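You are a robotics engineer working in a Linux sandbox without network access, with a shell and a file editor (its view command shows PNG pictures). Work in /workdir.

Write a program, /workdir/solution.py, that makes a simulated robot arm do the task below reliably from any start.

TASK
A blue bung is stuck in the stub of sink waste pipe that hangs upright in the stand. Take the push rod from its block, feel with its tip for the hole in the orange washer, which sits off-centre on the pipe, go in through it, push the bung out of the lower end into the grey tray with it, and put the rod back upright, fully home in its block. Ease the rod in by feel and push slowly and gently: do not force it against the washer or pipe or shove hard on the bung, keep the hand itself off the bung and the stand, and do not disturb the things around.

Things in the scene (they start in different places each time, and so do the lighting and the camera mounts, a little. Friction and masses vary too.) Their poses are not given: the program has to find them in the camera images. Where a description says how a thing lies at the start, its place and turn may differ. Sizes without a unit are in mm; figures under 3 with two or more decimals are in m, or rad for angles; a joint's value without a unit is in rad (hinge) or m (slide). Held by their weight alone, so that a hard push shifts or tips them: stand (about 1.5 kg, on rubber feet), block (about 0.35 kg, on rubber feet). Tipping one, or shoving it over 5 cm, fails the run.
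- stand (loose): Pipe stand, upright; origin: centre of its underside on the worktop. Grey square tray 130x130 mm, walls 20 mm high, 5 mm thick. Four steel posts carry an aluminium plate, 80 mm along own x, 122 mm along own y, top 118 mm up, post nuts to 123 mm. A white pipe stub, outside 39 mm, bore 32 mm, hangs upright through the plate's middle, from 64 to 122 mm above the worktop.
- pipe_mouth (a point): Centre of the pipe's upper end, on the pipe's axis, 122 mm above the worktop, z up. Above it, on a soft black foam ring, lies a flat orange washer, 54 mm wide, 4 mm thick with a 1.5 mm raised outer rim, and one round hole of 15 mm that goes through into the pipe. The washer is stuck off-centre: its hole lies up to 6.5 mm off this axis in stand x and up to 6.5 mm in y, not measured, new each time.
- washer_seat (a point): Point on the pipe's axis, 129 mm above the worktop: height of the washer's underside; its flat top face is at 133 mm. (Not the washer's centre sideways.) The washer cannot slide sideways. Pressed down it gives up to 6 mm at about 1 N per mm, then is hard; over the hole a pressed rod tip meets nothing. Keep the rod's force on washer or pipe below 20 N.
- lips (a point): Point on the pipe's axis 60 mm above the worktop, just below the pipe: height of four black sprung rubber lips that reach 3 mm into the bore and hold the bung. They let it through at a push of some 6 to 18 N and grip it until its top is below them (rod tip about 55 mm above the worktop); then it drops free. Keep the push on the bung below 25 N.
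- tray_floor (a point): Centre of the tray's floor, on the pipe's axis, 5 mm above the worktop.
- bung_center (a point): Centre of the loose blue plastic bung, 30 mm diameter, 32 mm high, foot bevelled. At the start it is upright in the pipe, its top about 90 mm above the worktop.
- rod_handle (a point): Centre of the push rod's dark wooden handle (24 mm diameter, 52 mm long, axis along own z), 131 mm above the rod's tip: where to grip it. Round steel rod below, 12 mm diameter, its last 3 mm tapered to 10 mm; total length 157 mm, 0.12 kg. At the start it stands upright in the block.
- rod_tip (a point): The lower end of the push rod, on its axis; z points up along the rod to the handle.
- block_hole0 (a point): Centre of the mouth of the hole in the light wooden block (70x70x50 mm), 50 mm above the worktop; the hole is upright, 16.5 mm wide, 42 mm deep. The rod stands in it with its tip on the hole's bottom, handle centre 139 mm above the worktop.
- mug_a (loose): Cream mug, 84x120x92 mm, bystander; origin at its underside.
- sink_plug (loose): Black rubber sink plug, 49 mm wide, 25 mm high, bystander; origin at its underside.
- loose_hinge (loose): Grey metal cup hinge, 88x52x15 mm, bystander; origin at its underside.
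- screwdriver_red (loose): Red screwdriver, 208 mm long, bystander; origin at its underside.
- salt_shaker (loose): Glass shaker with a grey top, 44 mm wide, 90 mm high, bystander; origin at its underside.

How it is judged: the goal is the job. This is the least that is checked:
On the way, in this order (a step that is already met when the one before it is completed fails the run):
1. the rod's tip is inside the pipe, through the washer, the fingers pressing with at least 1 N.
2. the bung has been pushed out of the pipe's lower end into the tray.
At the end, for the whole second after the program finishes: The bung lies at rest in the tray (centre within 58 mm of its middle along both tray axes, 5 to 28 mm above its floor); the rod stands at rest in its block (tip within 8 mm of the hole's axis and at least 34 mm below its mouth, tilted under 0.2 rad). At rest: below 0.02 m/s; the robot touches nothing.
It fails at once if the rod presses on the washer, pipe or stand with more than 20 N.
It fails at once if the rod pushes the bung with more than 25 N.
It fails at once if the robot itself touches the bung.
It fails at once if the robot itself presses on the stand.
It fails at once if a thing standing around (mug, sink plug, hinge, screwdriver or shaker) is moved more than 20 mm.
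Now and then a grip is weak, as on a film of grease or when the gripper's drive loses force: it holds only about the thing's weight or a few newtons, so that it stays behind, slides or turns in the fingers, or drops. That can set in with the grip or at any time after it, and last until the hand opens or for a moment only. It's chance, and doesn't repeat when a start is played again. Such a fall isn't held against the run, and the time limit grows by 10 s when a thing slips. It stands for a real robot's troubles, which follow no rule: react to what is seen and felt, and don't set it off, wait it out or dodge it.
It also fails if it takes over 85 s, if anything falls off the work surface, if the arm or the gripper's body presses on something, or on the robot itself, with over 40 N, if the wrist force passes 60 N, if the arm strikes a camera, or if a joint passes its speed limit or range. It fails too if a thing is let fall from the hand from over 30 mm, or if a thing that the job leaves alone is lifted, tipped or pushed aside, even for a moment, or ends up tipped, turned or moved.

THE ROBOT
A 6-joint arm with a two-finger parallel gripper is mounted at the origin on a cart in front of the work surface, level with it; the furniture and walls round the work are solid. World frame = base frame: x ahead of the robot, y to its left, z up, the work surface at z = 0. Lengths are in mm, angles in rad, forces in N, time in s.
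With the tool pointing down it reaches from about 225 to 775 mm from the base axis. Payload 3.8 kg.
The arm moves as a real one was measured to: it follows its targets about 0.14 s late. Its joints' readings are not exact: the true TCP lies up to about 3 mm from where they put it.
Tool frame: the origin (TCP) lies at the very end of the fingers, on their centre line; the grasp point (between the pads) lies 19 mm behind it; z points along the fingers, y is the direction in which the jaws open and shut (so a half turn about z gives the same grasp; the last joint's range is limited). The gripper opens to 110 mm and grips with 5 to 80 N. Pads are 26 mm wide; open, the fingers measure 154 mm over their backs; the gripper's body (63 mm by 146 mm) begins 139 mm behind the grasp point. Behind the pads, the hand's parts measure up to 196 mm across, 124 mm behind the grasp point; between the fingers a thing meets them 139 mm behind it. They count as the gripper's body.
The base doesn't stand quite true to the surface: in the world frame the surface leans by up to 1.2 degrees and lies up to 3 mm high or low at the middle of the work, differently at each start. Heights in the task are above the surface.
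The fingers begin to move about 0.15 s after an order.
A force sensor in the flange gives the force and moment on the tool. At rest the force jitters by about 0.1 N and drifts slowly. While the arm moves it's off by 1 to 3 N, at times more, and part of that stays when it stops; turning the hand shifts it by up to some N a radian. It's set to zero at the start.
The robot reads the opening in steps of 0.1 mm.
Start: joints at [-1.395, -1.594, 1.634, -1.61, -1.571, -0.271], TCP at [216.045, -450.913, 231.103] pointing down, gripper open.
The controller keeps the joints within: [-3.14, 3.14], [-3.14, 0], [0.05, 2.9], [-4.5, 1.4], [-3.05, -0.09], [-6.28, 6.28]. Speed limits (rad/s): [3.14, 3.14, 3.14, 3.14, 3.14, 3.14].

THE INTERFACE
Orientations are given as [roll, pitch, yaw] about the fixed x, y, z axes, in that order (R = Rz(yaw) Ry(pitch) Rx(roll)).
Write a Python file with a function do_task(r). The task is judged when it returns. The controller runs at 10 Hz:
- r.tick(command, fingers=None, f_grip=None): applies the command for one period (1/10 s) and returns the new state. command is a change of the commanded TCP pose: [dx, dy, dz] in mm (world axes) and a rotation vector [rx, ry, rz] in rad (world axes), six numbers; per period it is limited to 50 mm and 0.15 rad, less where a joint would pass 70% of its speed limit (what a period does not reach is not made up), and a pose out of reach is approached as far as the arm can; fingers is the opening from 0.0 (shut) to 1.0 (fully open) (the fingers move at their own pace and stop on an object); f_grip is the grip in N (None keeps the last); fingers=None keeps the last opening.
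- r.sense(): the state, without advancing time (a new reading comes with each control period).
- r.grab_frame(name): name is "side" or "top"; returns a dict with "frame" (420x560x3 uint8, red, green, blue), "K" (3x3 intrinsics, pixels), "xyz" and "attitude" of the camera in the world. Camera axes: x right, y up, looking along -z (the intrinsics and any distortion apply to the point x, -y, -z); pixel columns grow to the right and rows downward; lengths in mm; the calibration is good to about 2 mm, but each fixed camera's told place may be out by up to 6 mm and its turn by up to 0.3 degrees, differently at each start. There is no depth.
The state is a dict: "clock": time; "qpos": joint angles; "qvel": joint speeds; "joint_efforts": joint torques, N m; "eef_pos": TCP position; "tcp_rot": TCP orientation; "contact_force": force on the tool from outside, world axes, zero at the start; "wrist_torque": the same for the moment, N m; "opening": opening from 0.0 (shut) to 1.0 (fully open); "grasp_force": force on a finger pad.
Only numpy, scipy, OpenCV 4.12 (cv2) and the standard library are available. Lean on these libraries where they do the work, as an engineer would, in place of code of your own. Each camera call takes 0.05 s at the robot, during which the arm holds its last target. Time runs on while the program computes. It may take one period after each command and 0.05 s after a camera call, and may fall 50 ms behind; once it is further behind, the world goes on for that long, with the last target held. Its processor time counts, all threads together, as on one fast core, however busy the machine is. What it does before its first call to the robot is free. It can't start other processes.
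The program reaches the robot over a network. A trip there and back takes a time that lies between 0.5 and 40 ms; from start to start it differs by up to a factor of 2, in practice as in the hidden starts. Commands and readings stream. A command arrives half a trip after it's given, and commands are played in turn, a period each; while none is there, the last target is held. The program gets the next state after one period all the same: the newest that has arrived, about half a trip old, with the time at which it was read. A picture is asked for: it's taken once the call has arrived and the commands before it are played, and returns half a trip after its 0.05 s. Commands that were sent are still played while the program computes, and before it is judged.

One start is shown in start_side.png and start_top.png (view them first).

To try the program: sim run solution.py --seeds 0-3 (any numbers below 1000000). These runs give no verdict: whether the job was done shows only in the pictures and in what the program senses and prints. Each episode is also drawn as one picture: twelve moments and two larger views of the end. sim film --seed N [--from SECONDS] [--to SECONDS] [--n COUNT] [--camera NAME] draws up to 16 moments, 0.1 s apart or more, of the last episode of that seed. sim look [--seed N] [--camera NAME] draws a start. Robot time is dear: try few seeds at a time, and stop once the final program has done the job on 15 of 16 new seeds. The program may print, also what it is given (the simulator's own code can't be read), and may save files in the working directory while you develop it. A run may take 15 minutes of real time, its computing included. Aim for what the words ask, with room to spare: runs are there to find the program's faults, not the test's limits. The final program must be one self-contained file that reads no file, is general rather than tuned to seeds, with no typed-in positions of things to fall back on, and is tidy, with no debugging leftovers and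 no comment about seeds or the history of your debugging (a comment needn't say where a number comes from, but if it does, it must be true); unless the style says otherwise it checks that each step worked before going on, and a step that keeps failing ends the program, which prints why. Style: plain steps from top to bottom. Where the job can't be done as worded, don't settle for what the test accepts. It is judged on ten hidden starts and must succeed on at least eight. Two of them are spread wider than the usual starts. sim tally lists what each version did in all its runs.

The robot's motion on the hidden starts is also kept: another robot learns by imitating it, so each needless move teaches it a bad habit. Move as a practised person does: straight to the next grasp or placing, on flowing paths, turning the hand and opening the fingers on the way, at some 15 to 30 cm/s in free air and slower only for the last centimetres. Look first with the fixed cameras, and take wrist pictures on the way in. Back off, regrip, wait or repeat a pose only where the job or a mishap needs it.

View /workdir/start_side.png

View /workdir/start_top.png

```bash
cd /workdir; ls -la; sim --help; sim run --help; sim look --help; sim film --help; nproc; python3 -c "import cv2,scipy,numpy;print(cv2.__version__,scipy.__version__,numpy.__version__)"
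```

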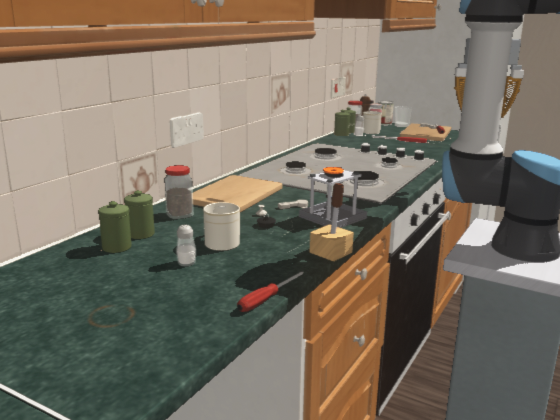

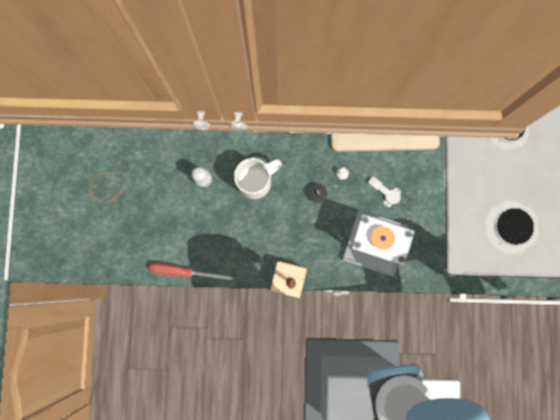

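```text
total 612
drwxr-xr-x  3 agent agent   4096 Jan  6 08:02 .
drwxr-xr-x 23 root  root    4096 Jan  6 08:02 ..
drwxr-xr-x  2 agent agent   4096 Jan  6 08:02 pics
-rw-r--r--  1 agent agent 274977 Jan  1  1970 start_side.png
-rw-r--r--  1 agent agent 332543 Jan  1  1970 start_top.png
usage: sim [-h] {run,look,film,tally} ...

positional arguments:
  {run,look,film,tally}

options:
  -h, --help            show this help message and exit
usage: sim run [-h] [--seeds SEEDS] [--film] program

positional arguments:
  program

options:
  -h, --help     show this help message and exit
  --seeds SEEDS
  --film
usage: sim look [-h] [--seed SEED] [--camera CAMERA]

options:
  -h, --help       show this help message and exit
  --seed SEED
  --camera CAMERA
usage: sim film [-h] [--seed SEED] [--from START] [--to STOP] [--n N]
                [--camera CAMERA]

options:
  -h, --help       show this help message and exit
  --seed SEED
  --from START
  --to STOP
  --n N
  --camera CAMERA
4
4.12.0 1.16.1 2.3.5
```

```bash
cd /workdir; for s in 0 1 2; do sim look --seed $s; done; ls pics; sim tally
```

```text
picture: /workdir/pics/look_1.png
picture: /workdir/pics/look_2.png
picture: /workdir/pics/look_3.png
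look_1.png
look_2.png
look_3.png
no runs yet
```

View /workdir/pics/look_1.png

View /workdir/pics/look_2.png

View /workdir/pics/look_3.png

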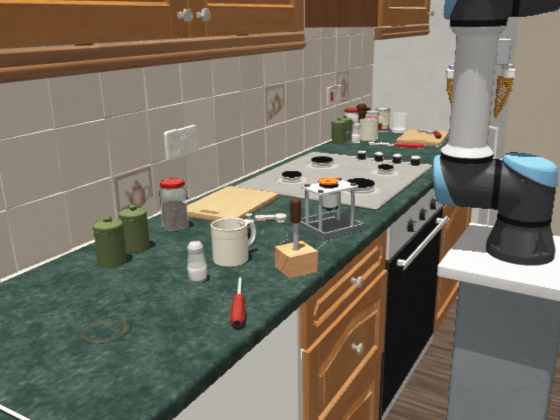

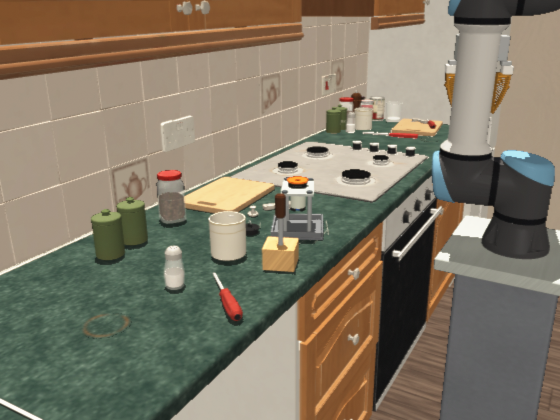

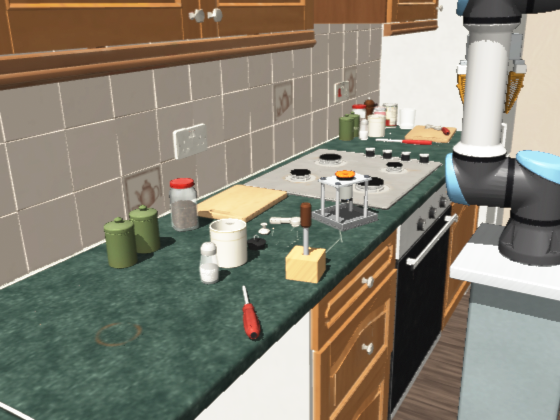

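```bash
cd /workdir; mkdir -p data; cat > cap.py <<'E'
import numpy as np, pickle, time, os
def do_task(r):
    s=r.sense()
    d={n:r.grab_frame(n) for n in ("top","side")}
    d['s']=s
    k=len(os.listdir('/workdir/data'))
    pickle.dump(d,open(f'/workdir/data/c_{time.time():.3f}_{os.getpid()}.pkl','wb'))
    print(k,s)
    for n in ("top","side"): print({a:b for a,b in d[n].items() if a!='frame'})
E
sim run cap.py --seeds 0-1; ls data pics
```

```text
seed 0: ran (1.4 s)
  peaks (forces smoothed over 0.04 s; joint_speed as a share of its limit): {'wrist_N': 0.03, 'joint_speed': 0.0}
  printed:
    1 {'clock': 0.0, 'qpos': array([-1.395312, -1.594308,  1.633812, -1.610292, -1.5708  , -0.27132 ]), 'qvel': array([ 5.58089908e-04, -5.27995008e-04, -8.23270958e-04,  4.95416948e-05,
           -6.64929142e-04,  4.03789858e-04]), 'joint_efforts': array([-1.99082378e-01, -2.29891488e+01, -2.46037648e+01, -2.86070391e+00,
            3.53216812e-03,  6.55350773e-03]), 'eef_pos': array([ 216.0383864, -450.907711 ,  231.1001624]), 'tcp_rot': array([-3.14159135e+00, -9.00661524e-06,  2.01760065e+00]), 'contact_force': array([0., 0., 0.]), 'wrist_torque': array([-7.08559746e-05, -9.96966200e-04,  6.03075223e-04]), 'grasp_force': 0.0, 'opening': 0.9999095022624434}
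    {'K': array([[574.36011349,   0.        , 282.96613892],
           [  0.        , 574.36011349, 214.19227124],
           [  0.        ,   0.        ,   1.        ]]), 'xyz': array([ 380.9134478 ,  277.0540922 , 1416.16104703]), 'attitude': array([ 0.1075168 ,  0.00924738, -1.56813815])}
    {'K': array([[566.25937623,   0.        , 279.3158404 ],
           [  0.        , 566.25937623, 206.45439162],
           [  0.        ,   0.        ,   1.        ]]), 'xyz': array([-142.38944279, 1344.19151131,  546.9727225 ]), 'attitude': array([ 1.23435423,  0.01985858, -2.6114255 ])}
seed 1: ran (1.4 s)
  peaks (forces smoothed over 0.04 s; joint_speed as a share of its limit): {'wrist_N': 0.03, 'joint_speed': 0.0}
  printed:
    0 {'clock': 0.0, 'qpos': array([-1.3953  , -1.594296,  1.6338  , -1.610304, -1.5708  , -0.271296]), 'qvel': array([-5.11642479e-04, -7.33709967e-05, -6.12074126e-04,  3.79567971e-04,
            7.20101286e-04,  7.57952206e-04]), 'joint_efforts': array([ 3.83962213e-01, -2.34024871e+01, -2.45615058e+01, -2.83374917e+00,
            6.91885292e-02,  1.51799256e-02]), 'eef_pos': array([ 216.04540256, -450.91417147,  231.10148226]), 'tcp_rot': array([-3.14158813e+00,  2.55450898e-06,  2.01758865e+00]), 'contact_force': array([0., 0., 0.]), 'wrist_torque': array([0.01155541, 0.00770316, 0.0043542 ]), 'grasp_force': 0.0, 'opening': 0.9999095022624434}
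    {'K': array([[574.36011349,   0.        , 282.96613892],
           [  0.        , 574.36011349, 214.19227124],
           [  0.        ,   0.        ,   1.        ]]), 'xyz': array([ 403.54563038,  283.67139353, 1410.68412847]), 'attitude': array([ 0.06678876, -0.00645587, -1.58995605])}
    {'K': array([[566.25937623,   0.        , 279.3158404 ],
           [  0.        , 566.25937623, 206.45439162],
           [  0.        ,   0.        ,   1.        ]]), 'xyz': array([-115.71544758, 1355.81767465,  564.47620362]), 'attitude': array([ 1.21476031, -0.00792799, -2.62861221])}
2 run
data:
c_1799222645.263_927.pkl
c_1799222645.549_926.pkl

pics:
look_1.png
look_2.png
look_3.png
```

```bash
cd /workdir; rm data/*; cat > cap.py <<'E'
import numpy as np, pickle
def do_task(r):
    d={n:r.grab_frame(n) for n in ("top","side")}
    key='%.3f'%d['top']['xyz'][0]
    pickle.dump(d,open(f'/workdir/data/k_{key}.pkl','wb'))
    print('KEY',key)
E
sim run cap.py --seeds 0-23 > cap.log; python3 - <<'E'
import re,os
t=open('cap.log').read()
for s,k in re.findall(r'seed (\d+):.*?KEY (\S+)',t,re.S): os.rename(f'data/k_{k}.pkl',f'data/s{int(s):03d}.pkl')
E
ls data; tail -5 cap.log
python3 - <<'E'
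import pickle,glob,cv2,numpy as np
fs=sorted(glob.glob('/workdir/data/s*.pkl'))
D=[pickle.load(open(f,'rb')) for f in fs]
def mont(ims,n): return np.vstack([np.hstack(ims[i:i+n]) for i in range(0,len(ims),n)])
cv2.imwrite('/workdir/pics/m_top.png',mont([cv2.resize(d['top']['frame'][130:330,200:480,::-1],None,fx=1.5,fy=1.5) for d in D],4))
cv2.imwrite('/workdir/pics/m_side.png',mont([cv2.resize(d['side']['frame'][140:300,220:420,::-1],None,fx=2,fy=2) for d in D],4))
E
```

View /workdir/pics/m_top.png

View /workdir/pics/m_side.png

```text
s000.pkl
s001.pkl
s002.pkl
s003.pkl
s004.pkl
s005.pkl
s006.pkl
s007.pkl
s008.pkl
s009.pkl
s010.pkl
s011.pkl
s012.pkl
s013.pkl
s014.pkl
s015.pkl
s016.pkl
s017.pkl
s018.pkl
s019.pkl
s020.pkl
s021.pkl
s022.pkl
s023.pkl
seed 23: ran (1.41 s)
  peaks (forces smoothed over 0.04 s; joint_speed as a share of its limit): {'wrist_N': 0.03, 'joint_speed': 0.0}
  printed:
    KEY 353.619
24 run
```

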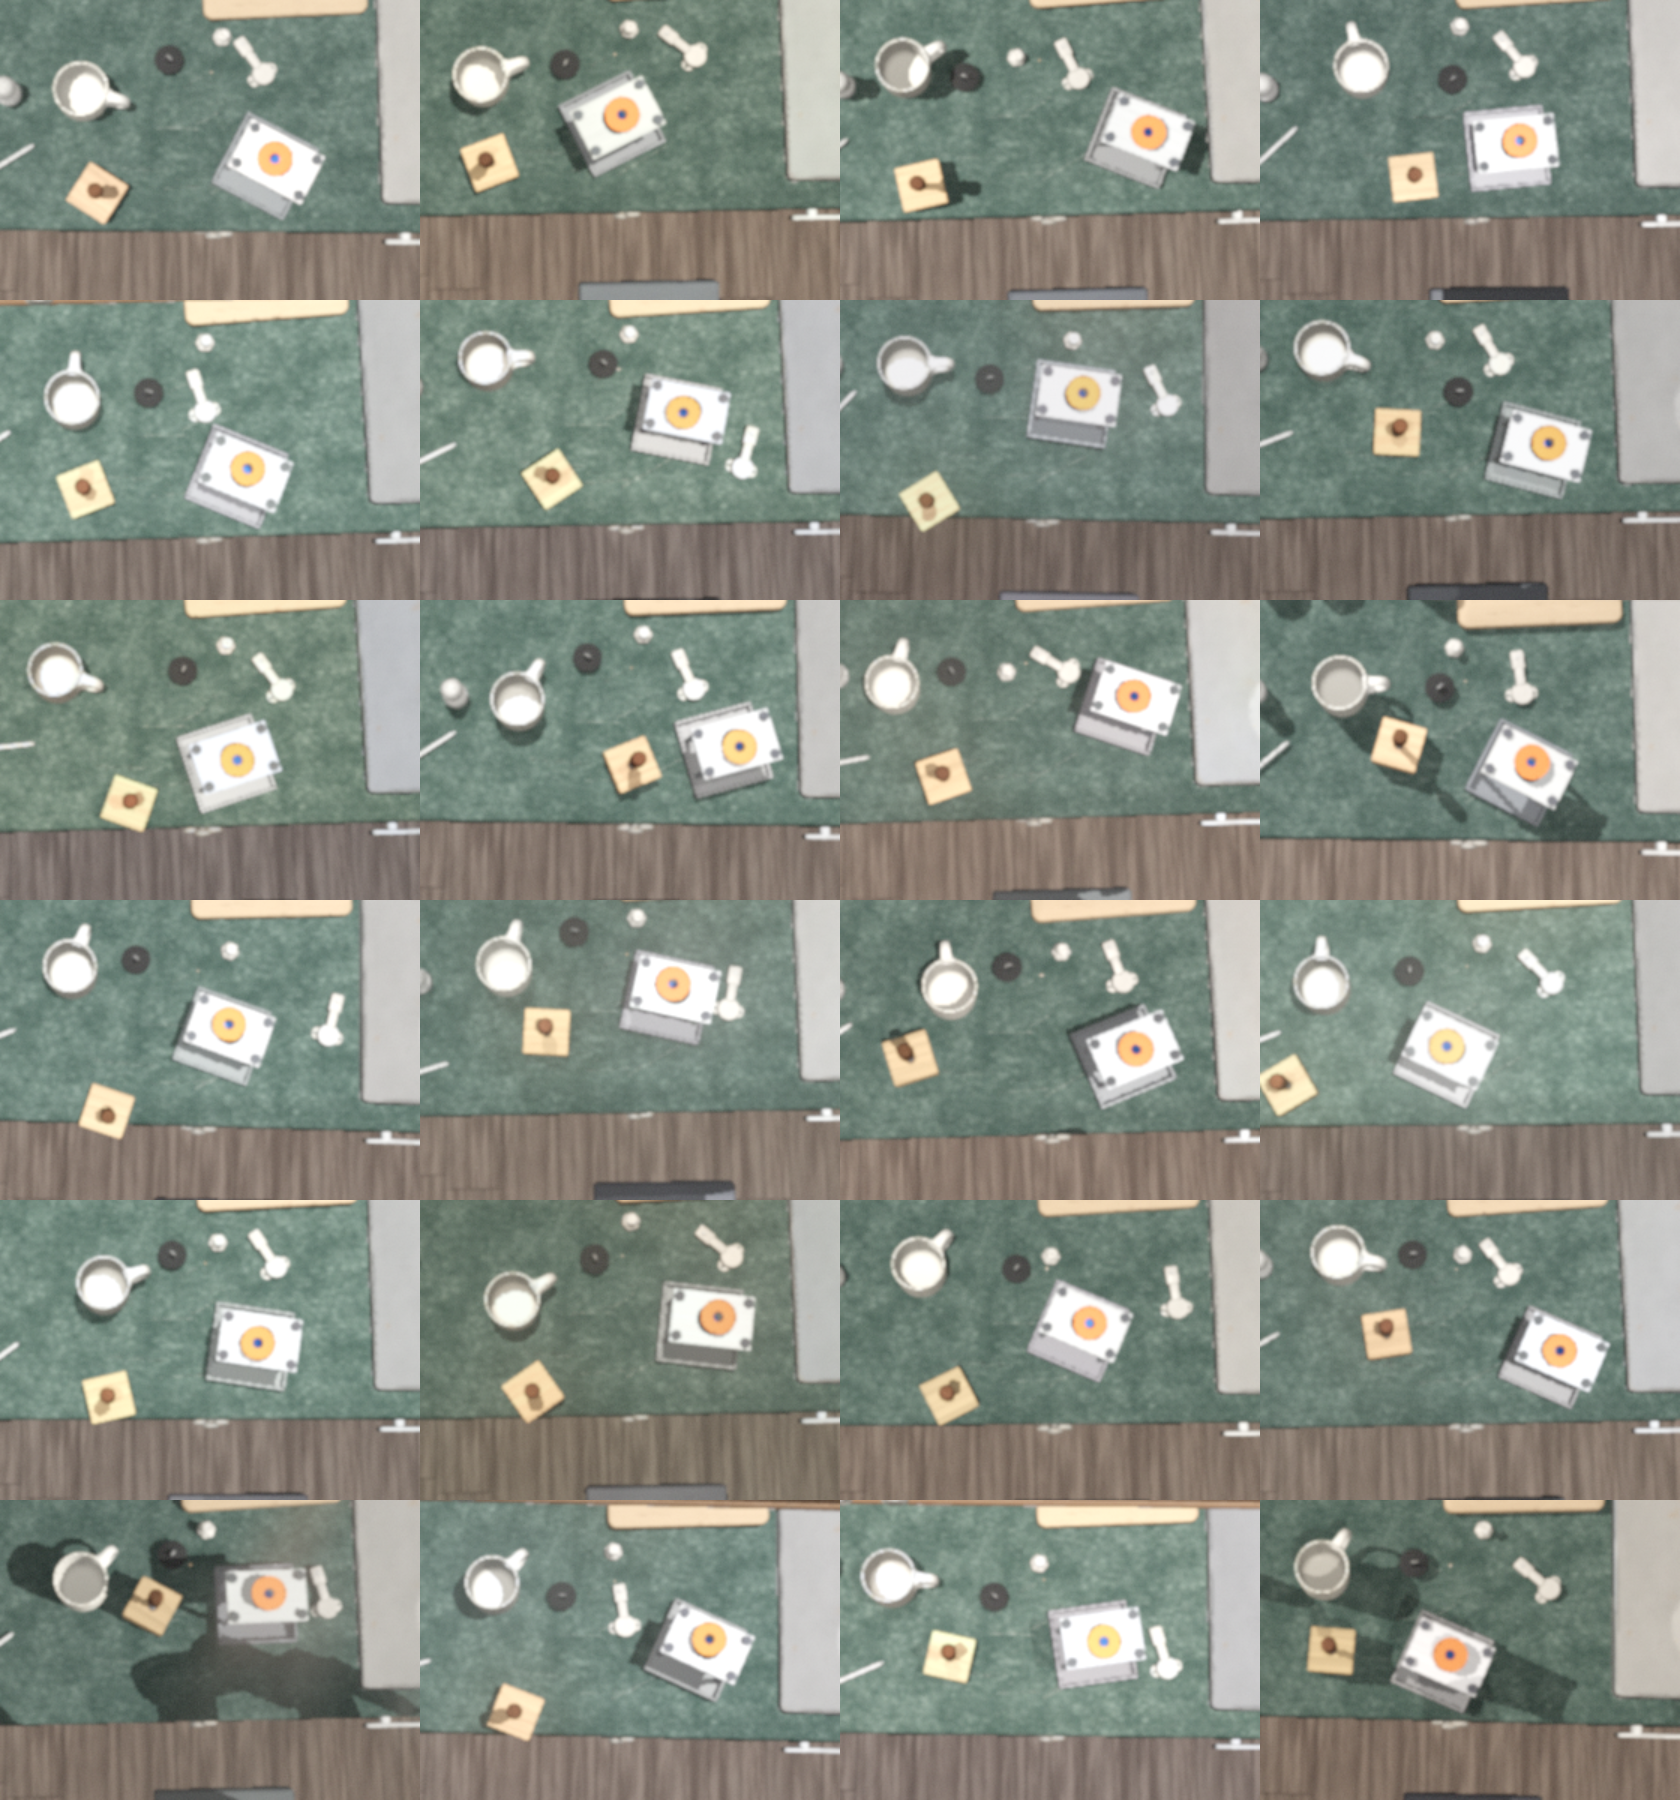

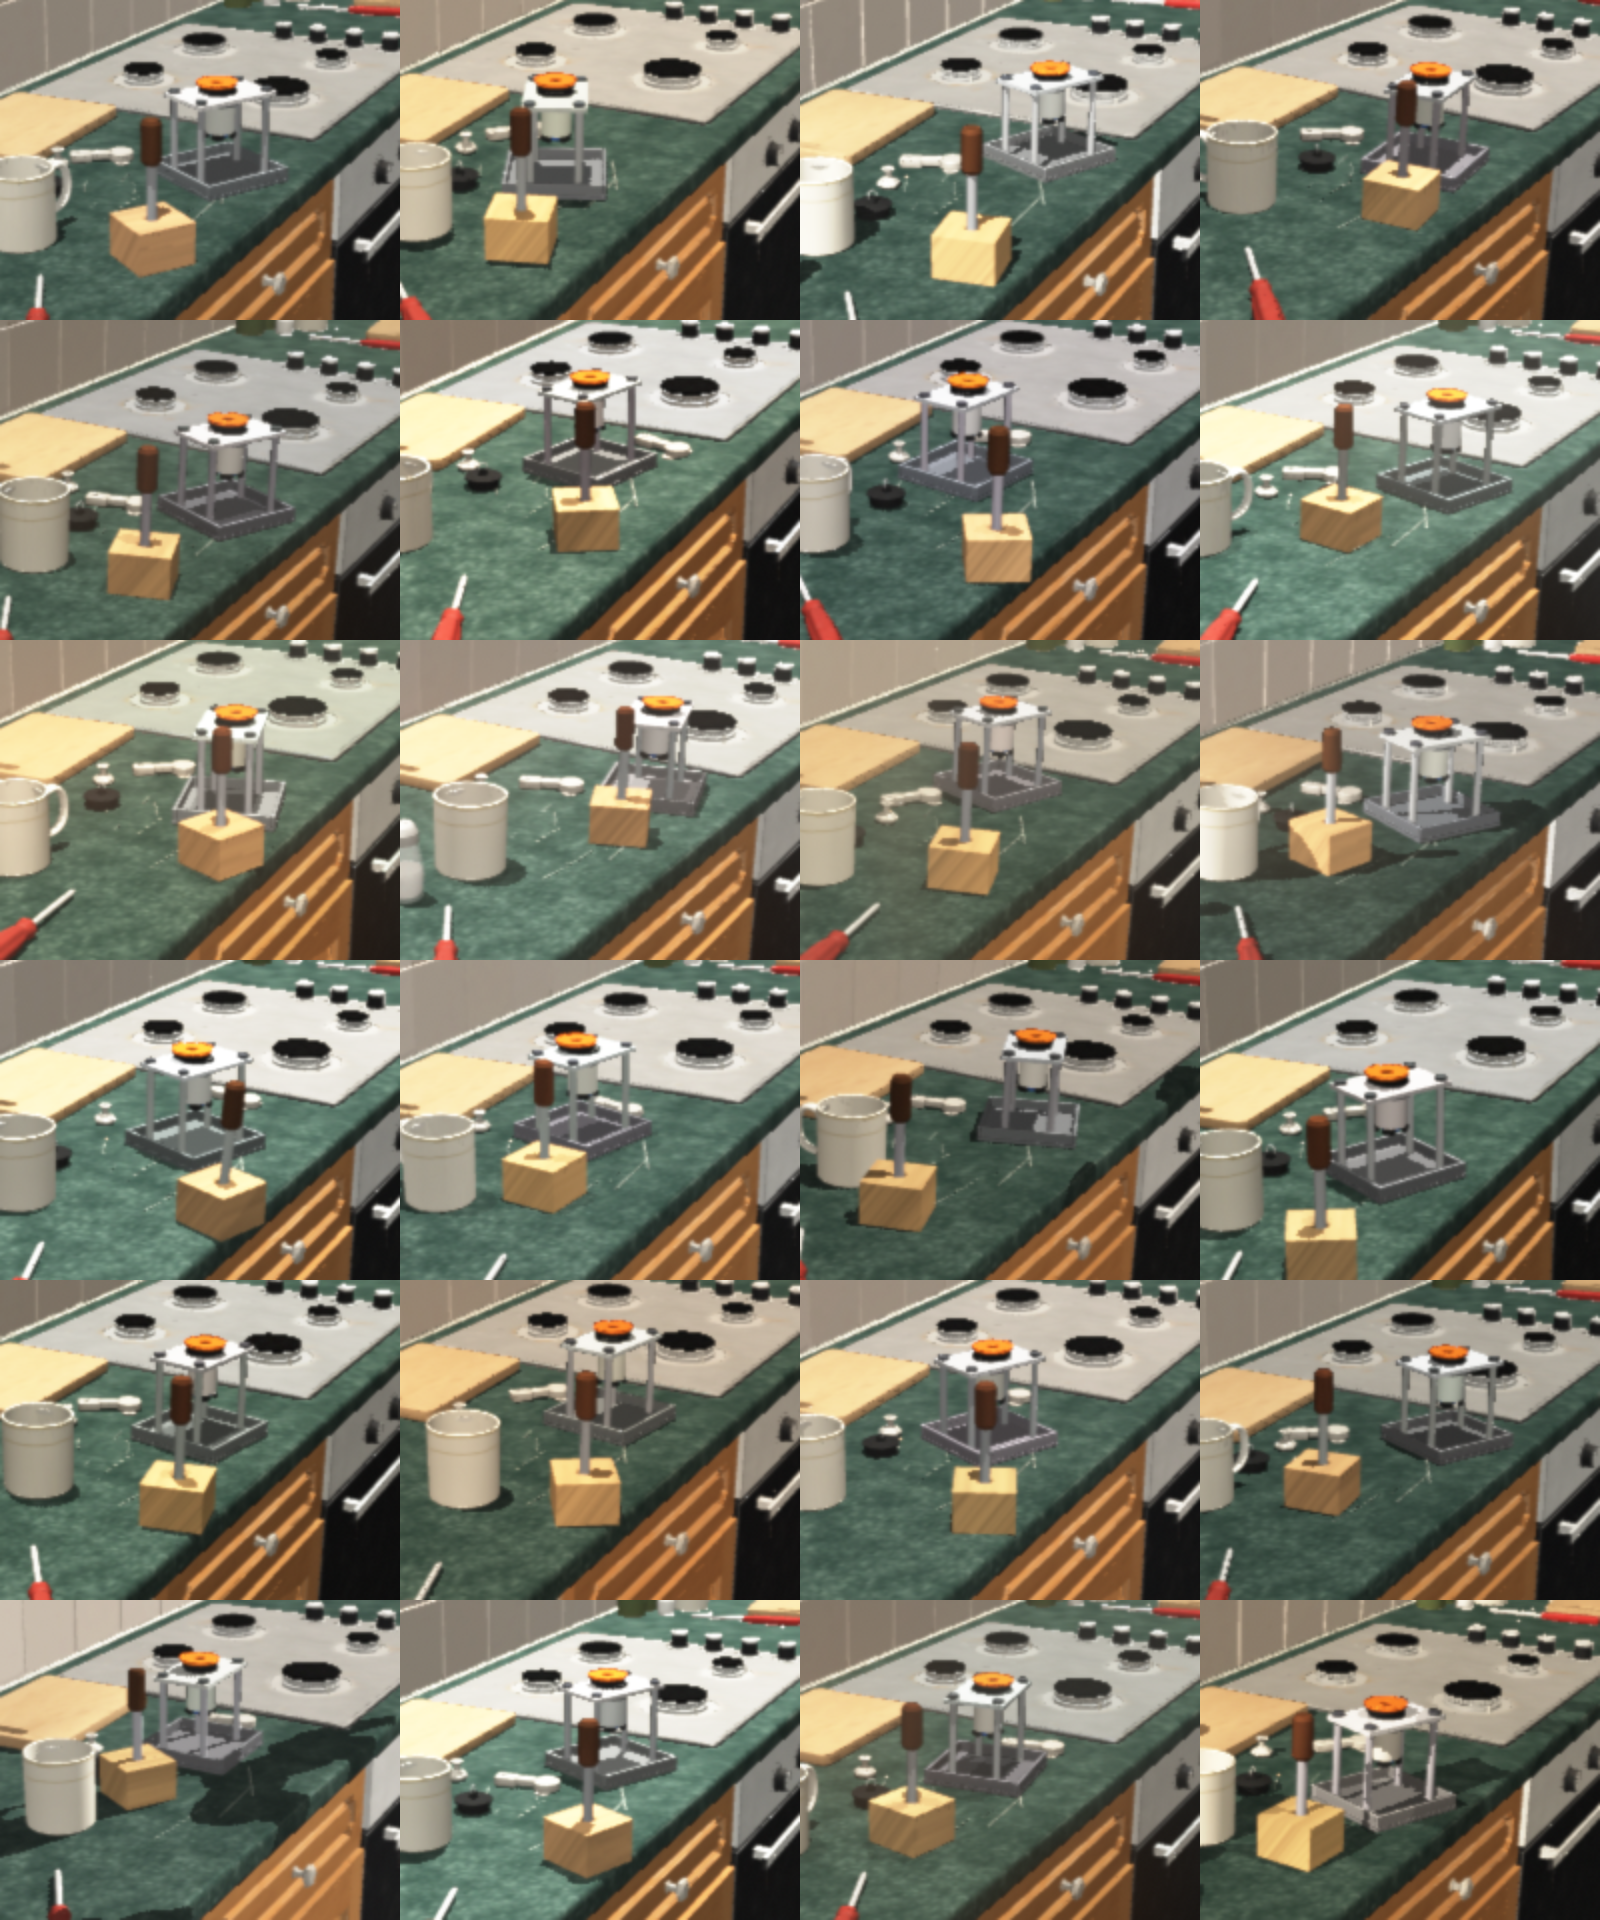

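```bash
cd /workdir; cat > u.py <<'E'
import pickle,glob,cv2,numpy as np
from scipy.spatial.transform import Rotation as Ro
def load(p='data/s*.pkl'): return [pickle.load(open(f,'rb')) for f in sorted(glob.glob('/workdir/'+p))]
def mont(ims,n):
    ims=list(ims)
    while len(ims)%n: ims.append(ims[0]*0)
    return np.vstack([np.hstack(ims[i:i+n]) for i in range(0,len(ims),n)])
def RC(c): return Ro.from_euler('xyz',c['attitude']).as_matrix()@np.diag([1,-1,-1])
def proj(c,P):
    q=(np.asarray(P,float)-c['xyz'])@RC(c)@c['K'].T; return q[...,:2]/q[...,2:]
def back(c,uv,z):
    d=RC(c)@np.linalg.solve(c['K'],[uv[0],uv[1],1]); return c['xyz']+d*(z-c['xyz'][2])/d[2]
def crop(c,P,h=30,s=6,hv=None):
    hv=hv or h
    u,v=np.round(proj(c,P)).astype(int); f=cv2.copyMakeBorder(c['frame'],200,200,200,200,0)
    return cv2.resize(f[200+v-hv:200+v+hv,200+u-h:200+u+h,::-1],None,fx=s,fy=s,interpolation=cv2.INTER_NEAREST)
E
cat > t1.py <<'E'
from u import *
D=load(); ims=[];ims2=[]
for i,d in enumerate(D):
    c=d['top']; f=c['frame'].astype(float)
    m=((f[...,0]-f[...,2]>40)&(f[...,0]>170)).astype(np.uint8)
    n,l,st,ce=cv2.connectedComponentsWithStats(m)
    o=[(st[k,4],ce[k]) for k in range(1,n) if 250<st[k,4]<1100 and st[k,2]<50 and st[k,3]<50 and 150<ce[k][1]<340]
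    o.sort(key=lambda a:-a[1][0])
    W=back(c,o[0][1],133);B=back(c,o[-1][1],50)
    print(i,[a for a,_ in o],W.round(),B.round(),c['xyz'].round(),d['side']['xyz'].round())
    if i%3==0 or i==20 or i==23:
        ims+= [crop(c,W,25),crop(c,B,25),crop(d['side'],W,25),crop(d['side'],B+[0,0,55],25)]
cv2.imwrite('pics/a.png',mont(ims[:24],4))
E
python3 t1.py
```

View /workdir/pics/a.png

```text
0 [np.int32(411), np.int32(843), np.int32(325)] [472.  66. 133.] [420. 566.  50.] [ 381.  277. 1416.] [-142. 1344.  547.]
1 [np.int32(454), np.int32(887), np.int32(321)] [505. 159. 133.] [424. 576.  50.] [ 404.  284. 1411.] [-116. 1356.  564.]
2 [np.int32(439), np.int32(860), np.int32(298)] [486.  -2. 133.] [405. 591.  50.] [ 361.  255. 1436.] [-122. 1342.  562.]
3 [np.int32(415), np.int32(872), np.int32(283)] [474.  74. 133.] [406. 532.  50.] [ 353.  266. 1427.] [-154. 1345.  538.]
4 [np.int32(406), np.int32(869), np.int32(381)] [456.  90. 133.] [451. 580.  50.] [ 399.  285. 1410.] [-129. 1358.  563.]
5 [np.int32(386), np.int32(819), np.int32(359)] [526.  63. 133.] [429. 557.  50.] [ 357.  256. 1435.] [-114. 1336.  559.]
6 [np.int32(398), np.int32(761), np.int32(265)] [555.  88. 133.] [450. 551.  50.] [ 385.  257. 1441.] [-132. 1343.  572.]
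7 [np.int32(412), np.int32(841), np.int32(288)] [467.  11. 133.] [446. 543.  50.] [ 368.  268. 1406.] [-146. 1323.  539.]
8 [np.int32(386), np.int32(886), np.int32(355)] [457. 100. 133.] [486. 565.  50.] [ 366.  289. 1428.] [-110. 1359.  551.]
9 [np.int32(424), np.int32(831), np.int32(318)] [484.  -0. 133.] [429. 567.  50.] [ 374.  286. 1434.] [-117. 1334.  539.]
10 [np.int32(398), np.int32(866), np.int32(320)] [544.  -2. 133.] [442. 562.  50.] [ 389.  266. 1443.] [-121. 1366.  550.]
11 [np.int32(459), np.int32(886), np.int32(319)] [466.  63. 133.] [407. 549.  50.] [ 347.  288. 1403.] [-141. 1351.  522.]
12 [np.int32(401), np.int32(859), np.int32(322)] [513. 115. 133.] [450. 590.  50.] [ 343.  287. 1438.] [-127. 1344.  535.]
13 [np.int32(425), np.int32(921), np.int32(306)] [557.  91. 133.] [408. 587.  50.] [ 397.  259. 1417.] [-109. 1329.  550.]
14 [np.int32(436), np.int32(817), np.int32(362)] [480.  32. 133.] [456. 591.  50.] [ 344.  287. 1405.] [-115. 1368.  522.]
15 [np.int32(407), np.int32(892), np.int32(356)] [474. 192. 133.] [454. 595.  50.] [ 355.  243. 1403.] [-112. 1325.  561.]
16 [np.int32(403), np.int32(902), np.int32(345)] [472.  77. 133.] [391. 573.  50.] [ 359.  287. 1441.] [-107. 1346.  546.]
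17 [np.int32(439), np.int32(883), np.int32(277)] [498.  24. 133.] [407. 633.  50.] [ 371.  266. 1405.] [-135. 1322.  566.]
18 [np.int32(395), np.int32(801), np.int32(281)] [510. 102. 133.] [437. 617.  50.] [ 328.  264. 1431.] [-147. 1346.  561.]
19 [np.int32(397), np.int32(791), np.int32(281)] [470.  14. 133.] [442. 584.  50.] [ 346.  257. 1433.] [-141. 1359.  539.]
20 [np.int32(436), np.int32(731)] [551.  38. 133.] [544. 210.  50.] [ 370.  305. 1432.] [-131. 1343.  544.]
21 [np.int32(424), np.int32(857), np.int32(308)] [519.  19. 133.] [433. 596.  50.] [ 405.  283. 1447.] [-115. 1368.  526.]
22 [np.int32(373), np.int32(628), np.int32(380)] [505.  67. 133.] [413. 550.  50.] [ 394.  281. 1442.] [-132. 1334.  539.]
23 [np.int32(429), np.int32(793), np.int32(257)] [459. 156. 133.] [446. 608.  50.] [ 354.  296. 1438.] [-133. 1354.  529.]
```

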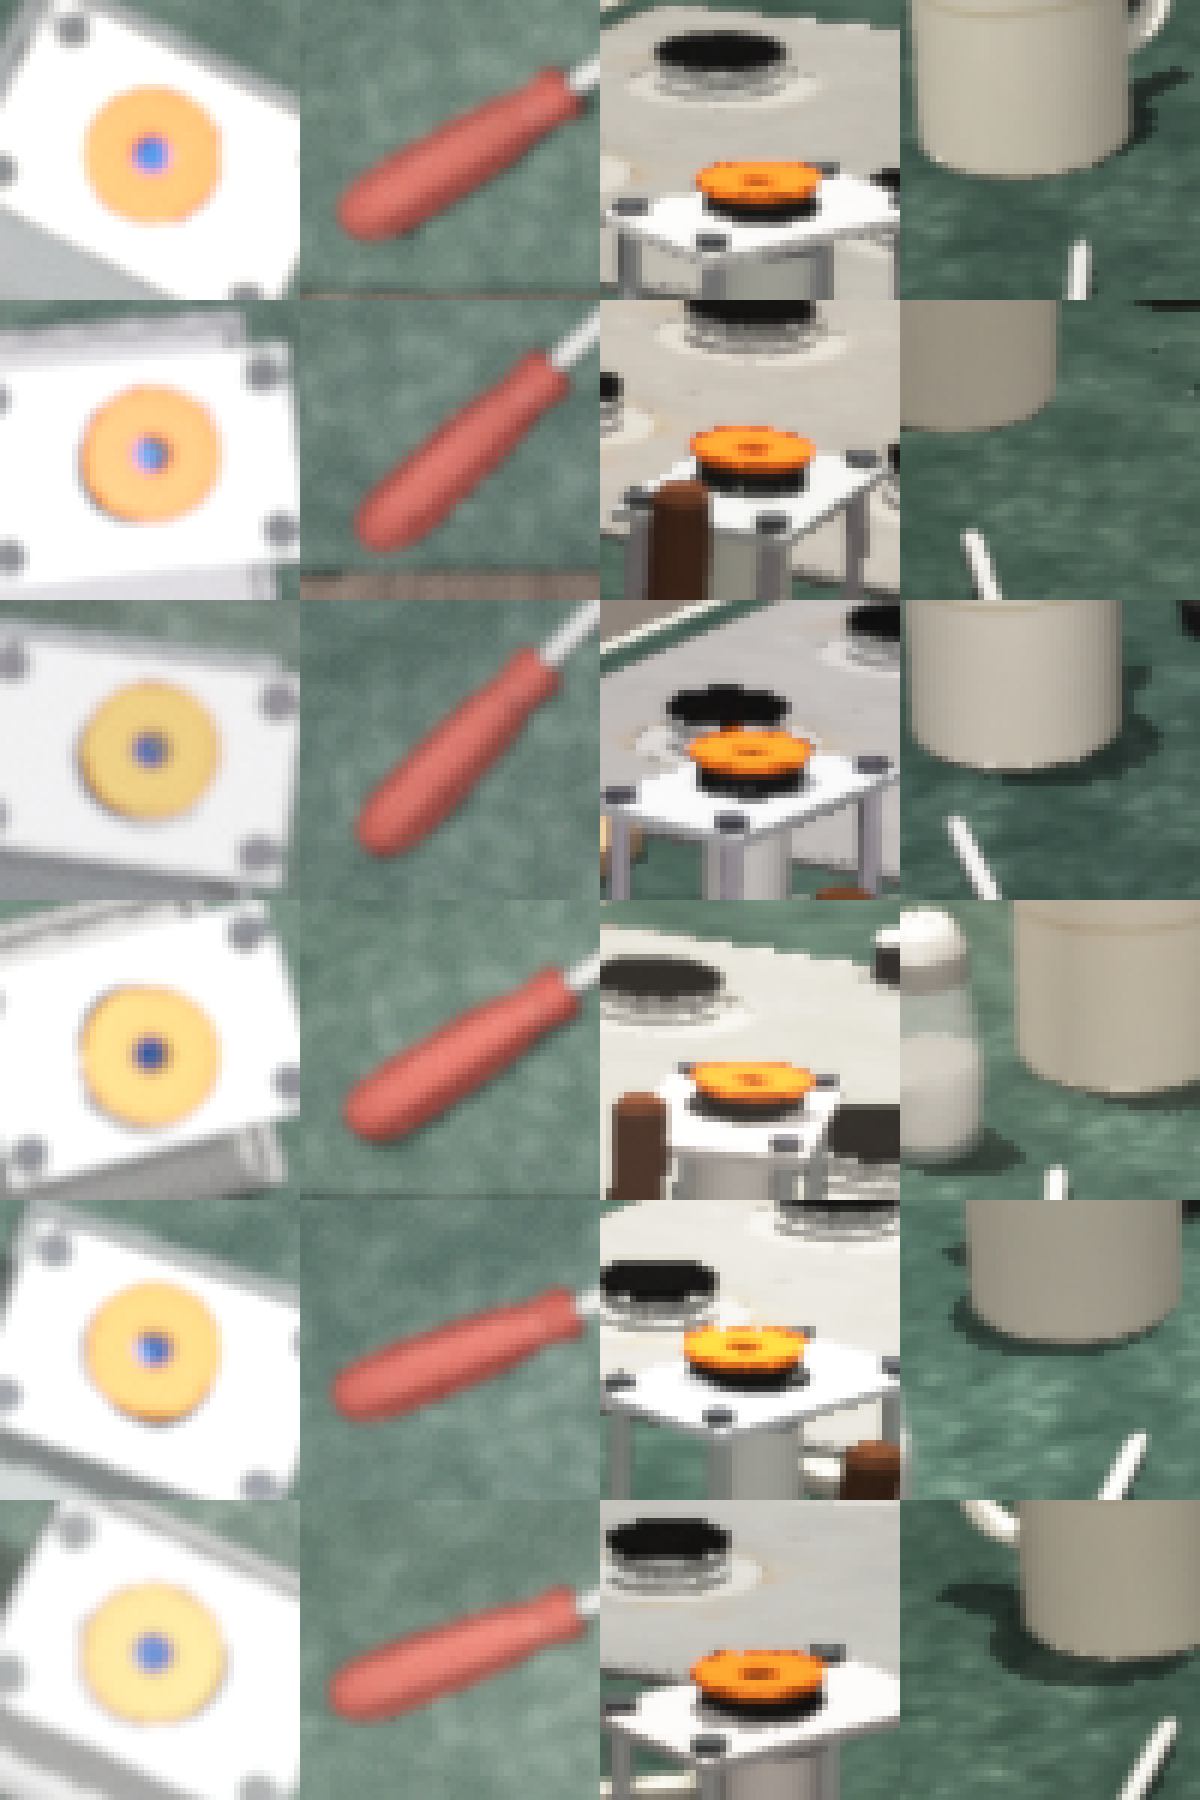

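```bash
cd /workdir; cat > t2.py <<'E'
from u import *
D=load(); ims=[]; Bs=[];Hs=[]
for i,d in enumerate(D):
    c=d['top']; f=c['frame'].astype(float)
    m=((f[...,0]-f[...,2]>40)&(f[...,1]>130)&(f[...,1]-f[...,2]>20)).astype(np.uint8)
    n,l,st,ce=cv2.connectedComponentsWithStats(m)
    o=[(st[k,4],ce[k]) for k in range(1,n) if 250<st[k,4]<1100 and st[k,2]<50 and st[k,3]<50 and 150<ce[k][1]<340]
    o.sort(key=lambda a:-a[1][0])
    B=back(c,o[-1][1],50)
    # fixed burner as a check on the told pose
    g=(f.mean(2)<70).astype(np.uint8); n,l,st,ce=cv2.connectedComponentsWithStats(g)
    k=[k for k in range(1,n) if 700<st[k,4]<1500 and ce[k][0]>440 and 170<ce[k][1]<290 and abs(st[k,2]-st[k,3])<5]
    if k: Hs.append(back(c,ce[k[0]],10))
    print(i,B.round(),Hs[-1].round(1) if k else None)
    ims+= [crop(c,B,25,4),crop(d['side'],B+[0,0,40],25,2,50)]
    ims[-1]=np.hstack([ims[-1],ims[-1]*0])[:,:100]
print(np.std(Hs,0))
cv2.imwrite('pics/a.png',mont([np.hstack(ims[i:i+2]) for i in range(0,48,2)],5))
print(D[0]['top']['frame'][250,330],D[0]['side']['frame'][250,330])
E
python3 t2.py
```

View /workdir/pics/a.png

```text
0 [423. 334.  50.] [ 530.9 -298.    10. ]
1 [439. 361.  50.] [ 525.3 -289.5   10. ]
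2 [419. 351.  50.] [ 533.2 -294.6   10. ]
3 [424. 234.  50.] [ 529.8 -303.1   10. ]
4 [435. 333.  50.] [ 521.1 -296.7   10. ]
5 [432. 265.  50.] [ 525.3 -292.5   10. ]
6 [384. 322.  50.] [ 532.5 -302.6   10. ]
7 [494. 235.  50.] [ 532.6 -295.2   10. ]
8 [397. 264.  50.] [ 528.3 -301.6   10. ]
9 [460. 155.  50.] [ 536.1 -297.5   10. ]
10 [431. 294.  50.] [ 528.3 -292.9   10. ]
11 [500. 259.  50.] [ 522.1 -299.9   10. ]
12 [379. 299.  50.] [ 528.5 -295.9   10. ]
13 [495. 284.  50.] None
14 [479. 370.  50.] [ 530.7 -294.5   10. ]
15 [422. 440.  50.] [ 528.1 -290.6   10. ]
16 [391. 305.  50.] [ 528.  -307.6   10. ]
17 [394. 303.  50.] [ 522.  -292.2   10. ]
18 [405. 319.  50.] [ 530.8 -289.6   10. ]
19 [508. 276.  50.] [ 533.8 -287.3   10. ]
20 [544. 211.  50.] None
21 [401. 314.  50.] [ 535.2 -296.5   10. ]
22 [475. 304.  50.] [ 526.9 -301.7   10. ]
23 [468. 340.  50.] [ 529.2 -305.9   10. ]
[4.03658889 5.35858589 0.        ]
[110 132 122] [77 98 87]
```

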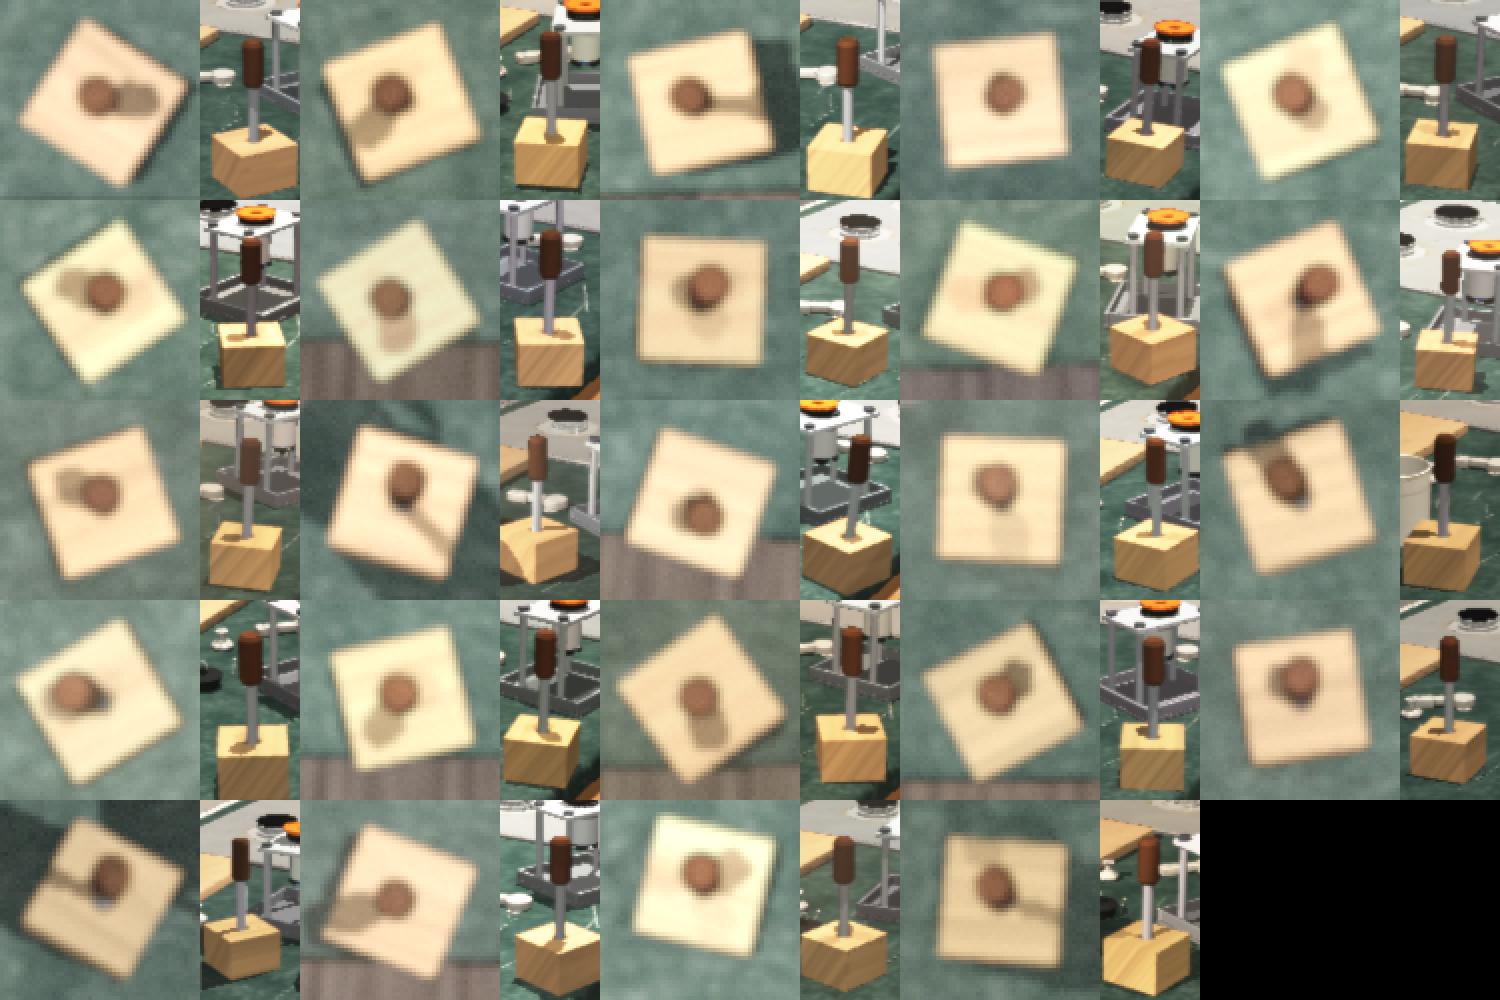

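```bash
cd /workdir; mkdir -p rec; cat > rec.py <<'E'

# ---- development recorder ----
import pickle as _pk
class _Rec:
    def __init__(s,r): s.r=r; s.log=[]; s.frames=[]
    def tick(s,c,fingers=None,f_grip=None):
        st=s.r.tick(c,fingers,f_grip); s.log.append(dict(st,cmd=np.array(c),fingers=fingers)); return st
    def sense(s): return s.r.sense()
    def grab_frame(s,n):
        f=s.r.grab_frame(n); s.frames.append(dict(f,name=n,i=len(s.log),state=s.r.sense())); return f
_do=do_task
def do_task(r):
    w=_Rec(r)
    try: _do(w)
    finally:
        key='%.3f'%w.frames[0]['xyz'][0]; print('KEY',key)
        _pk.dump(dict(log=w.log,frames=w.frames),open(f'/workdir/rec/k_{key}.pkl','wb'))
E
cat > go.sh <<'E'
#!/bin/bash
# go.sh program seeds tag
cat $1 rec.py > dev.py; sim run dev.py --seeds $2 > run.log; cat run.log | grep -v KEY
python3 - $3 <<'P'
import re,os,sys
for b in open('run.log').read().split('seed ')[1:]:
    m=re.match(r'(\d+):',b); k=re.search(r'KEY (\S+)',b)
    if m and k: os.rename(f'rec/k_{k[1]}.pkl',f'rec/{sys.argv[1]}_{int(m[1]):03d}.pkl')
P
E
chmod +x go.sh
cat > exp1.py <<'E'
import numpy as np, cv2
from scipy.spatial.transform import Rotation as Ro
def RC(c): return Ro.from_euler('xyz',c['attitude']).as_matrix()@np.diag([1,-1,-1])
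def back(c,uv,z):
    d=RC(c)@np.linalg.solve(c['K'],[uv[0],uv[1],1]); return c['xyz']+d*(z-c['xyz'][2])/d[2]
def do_task(r):
    c=r.grab_frame('top'); sd=r.grab_frame('side'); f=c['frame'].astype(float)
    m=((f[...,0]-f[...,2]>40)&(f[...,1]>130)&(f[...,1]-f[...,2]>20)).astype(np.uint8)
    n,l,st,ce=cv2.connectedComponentsWithStats(m)
    o=[ce[k] for k in range(1,n) if 250<st[k,4]<1100 and st[k,2]<50 and st[k,3]<50 and 150<ce[k][1]<340]
    o.sort(key=lambda a:-a[0]); B=back(c,o[-1],50); W=back(c,o[0],133)
    s=r.sense(); S=dict(p=s['eef_pos'].copy(),R=Ro.from_euler('xyz',s['tcp_rot']))
    def mv(p,R,T,fi=None):
        p0,R0=S['p'],S['R']; rv=(R*R0.inv()).as_rotvec(); n=int(T*10); a0=0
        for i in range(1,n+1):
            t=i/n; a=t*t*(3-2*t); r.tick(list((p-p0)*(a-a0))+list(rv*(a-a0)),fi); a0=a
        S['p'],S['R']=np.array(p),R
    def hold(n,fi=None,g=None):
        for i in range(n): r.tick([0]*6,fi,g)
    def pics(): r.grab_frame('top'); r.grab_frame('side')
    v=W[:2]-sd['xyz'][:2]; v/=np.linalg.norm(v)
    y=np.r_[-v,0]; z=np.array([0,0,-1.]); R=Ro.from_matrix(np.c_[np.cross(y,z),y,z])
    print(B,W,R.as_euler('xyz'))
    mv(np.r_[B[:2],215],R,3.5,0.6); hold(3); pics()
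    mv(np.r_[B[:2],120],R,1.2); hold(3); pics()
    hold(5,0.3,40)
    for a in np.linspace(.3,.18,12): hold(1,a)
    hold(4,0.0); pics()
    mv(np.r_[B[:2],190],R,1.2); hold(3); pics()
    mv(np.r_[B[:2],270],R,.8); mv(np.r_[W[:2],270],R,1.6); hold(3); pics()
E
./go.sh exp1.py 0-2 e1
```

```text
seed 0: ran (13.52 s)
  peaks (forces smoothed over 0.04 s; joint_speed as a share of its limit): {'wrist_N': 1.94, 'joint_speed': 0.35}
  printed:
    [422.92277082 333.88686388  50.        ] [472.68722672  65.70373776 133.        ] [-3.14159265  0.         -2.69318146]
seed 1: ran (13.52 s)
  peaks (forces smoothed over 0.04 s; joint_speed as a share of its limit): {'wrist_N': 3.37, 'joint_speed': 0.36}
  printed:
    [439.3246452  361.24243102  50.        ] [505.19580677 159.19557922 133.        ] [-3.14159265  0.         -2.66295012]
seed 2: ran (13.52 s)
  peaks (forces smoothed over 0.04 s; joint_speed as a share of its limit): {'wrist_N': 1.98, 'joint_speed': 0.36}
  printed:
    [419.05604904 351.24336833  50.        ] [486.03917206  -1.78910446 133.        ] [-3.14159265  0.         -2.71687897]
seed 0 drawn, picture: /workdir/pics/film_29_0.png
seed 1 drawn, picture: /workdir/pics/film_29_1.png
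seed 2 drawn, picture: /workdir/pics/film_29_2.png
3 run
```

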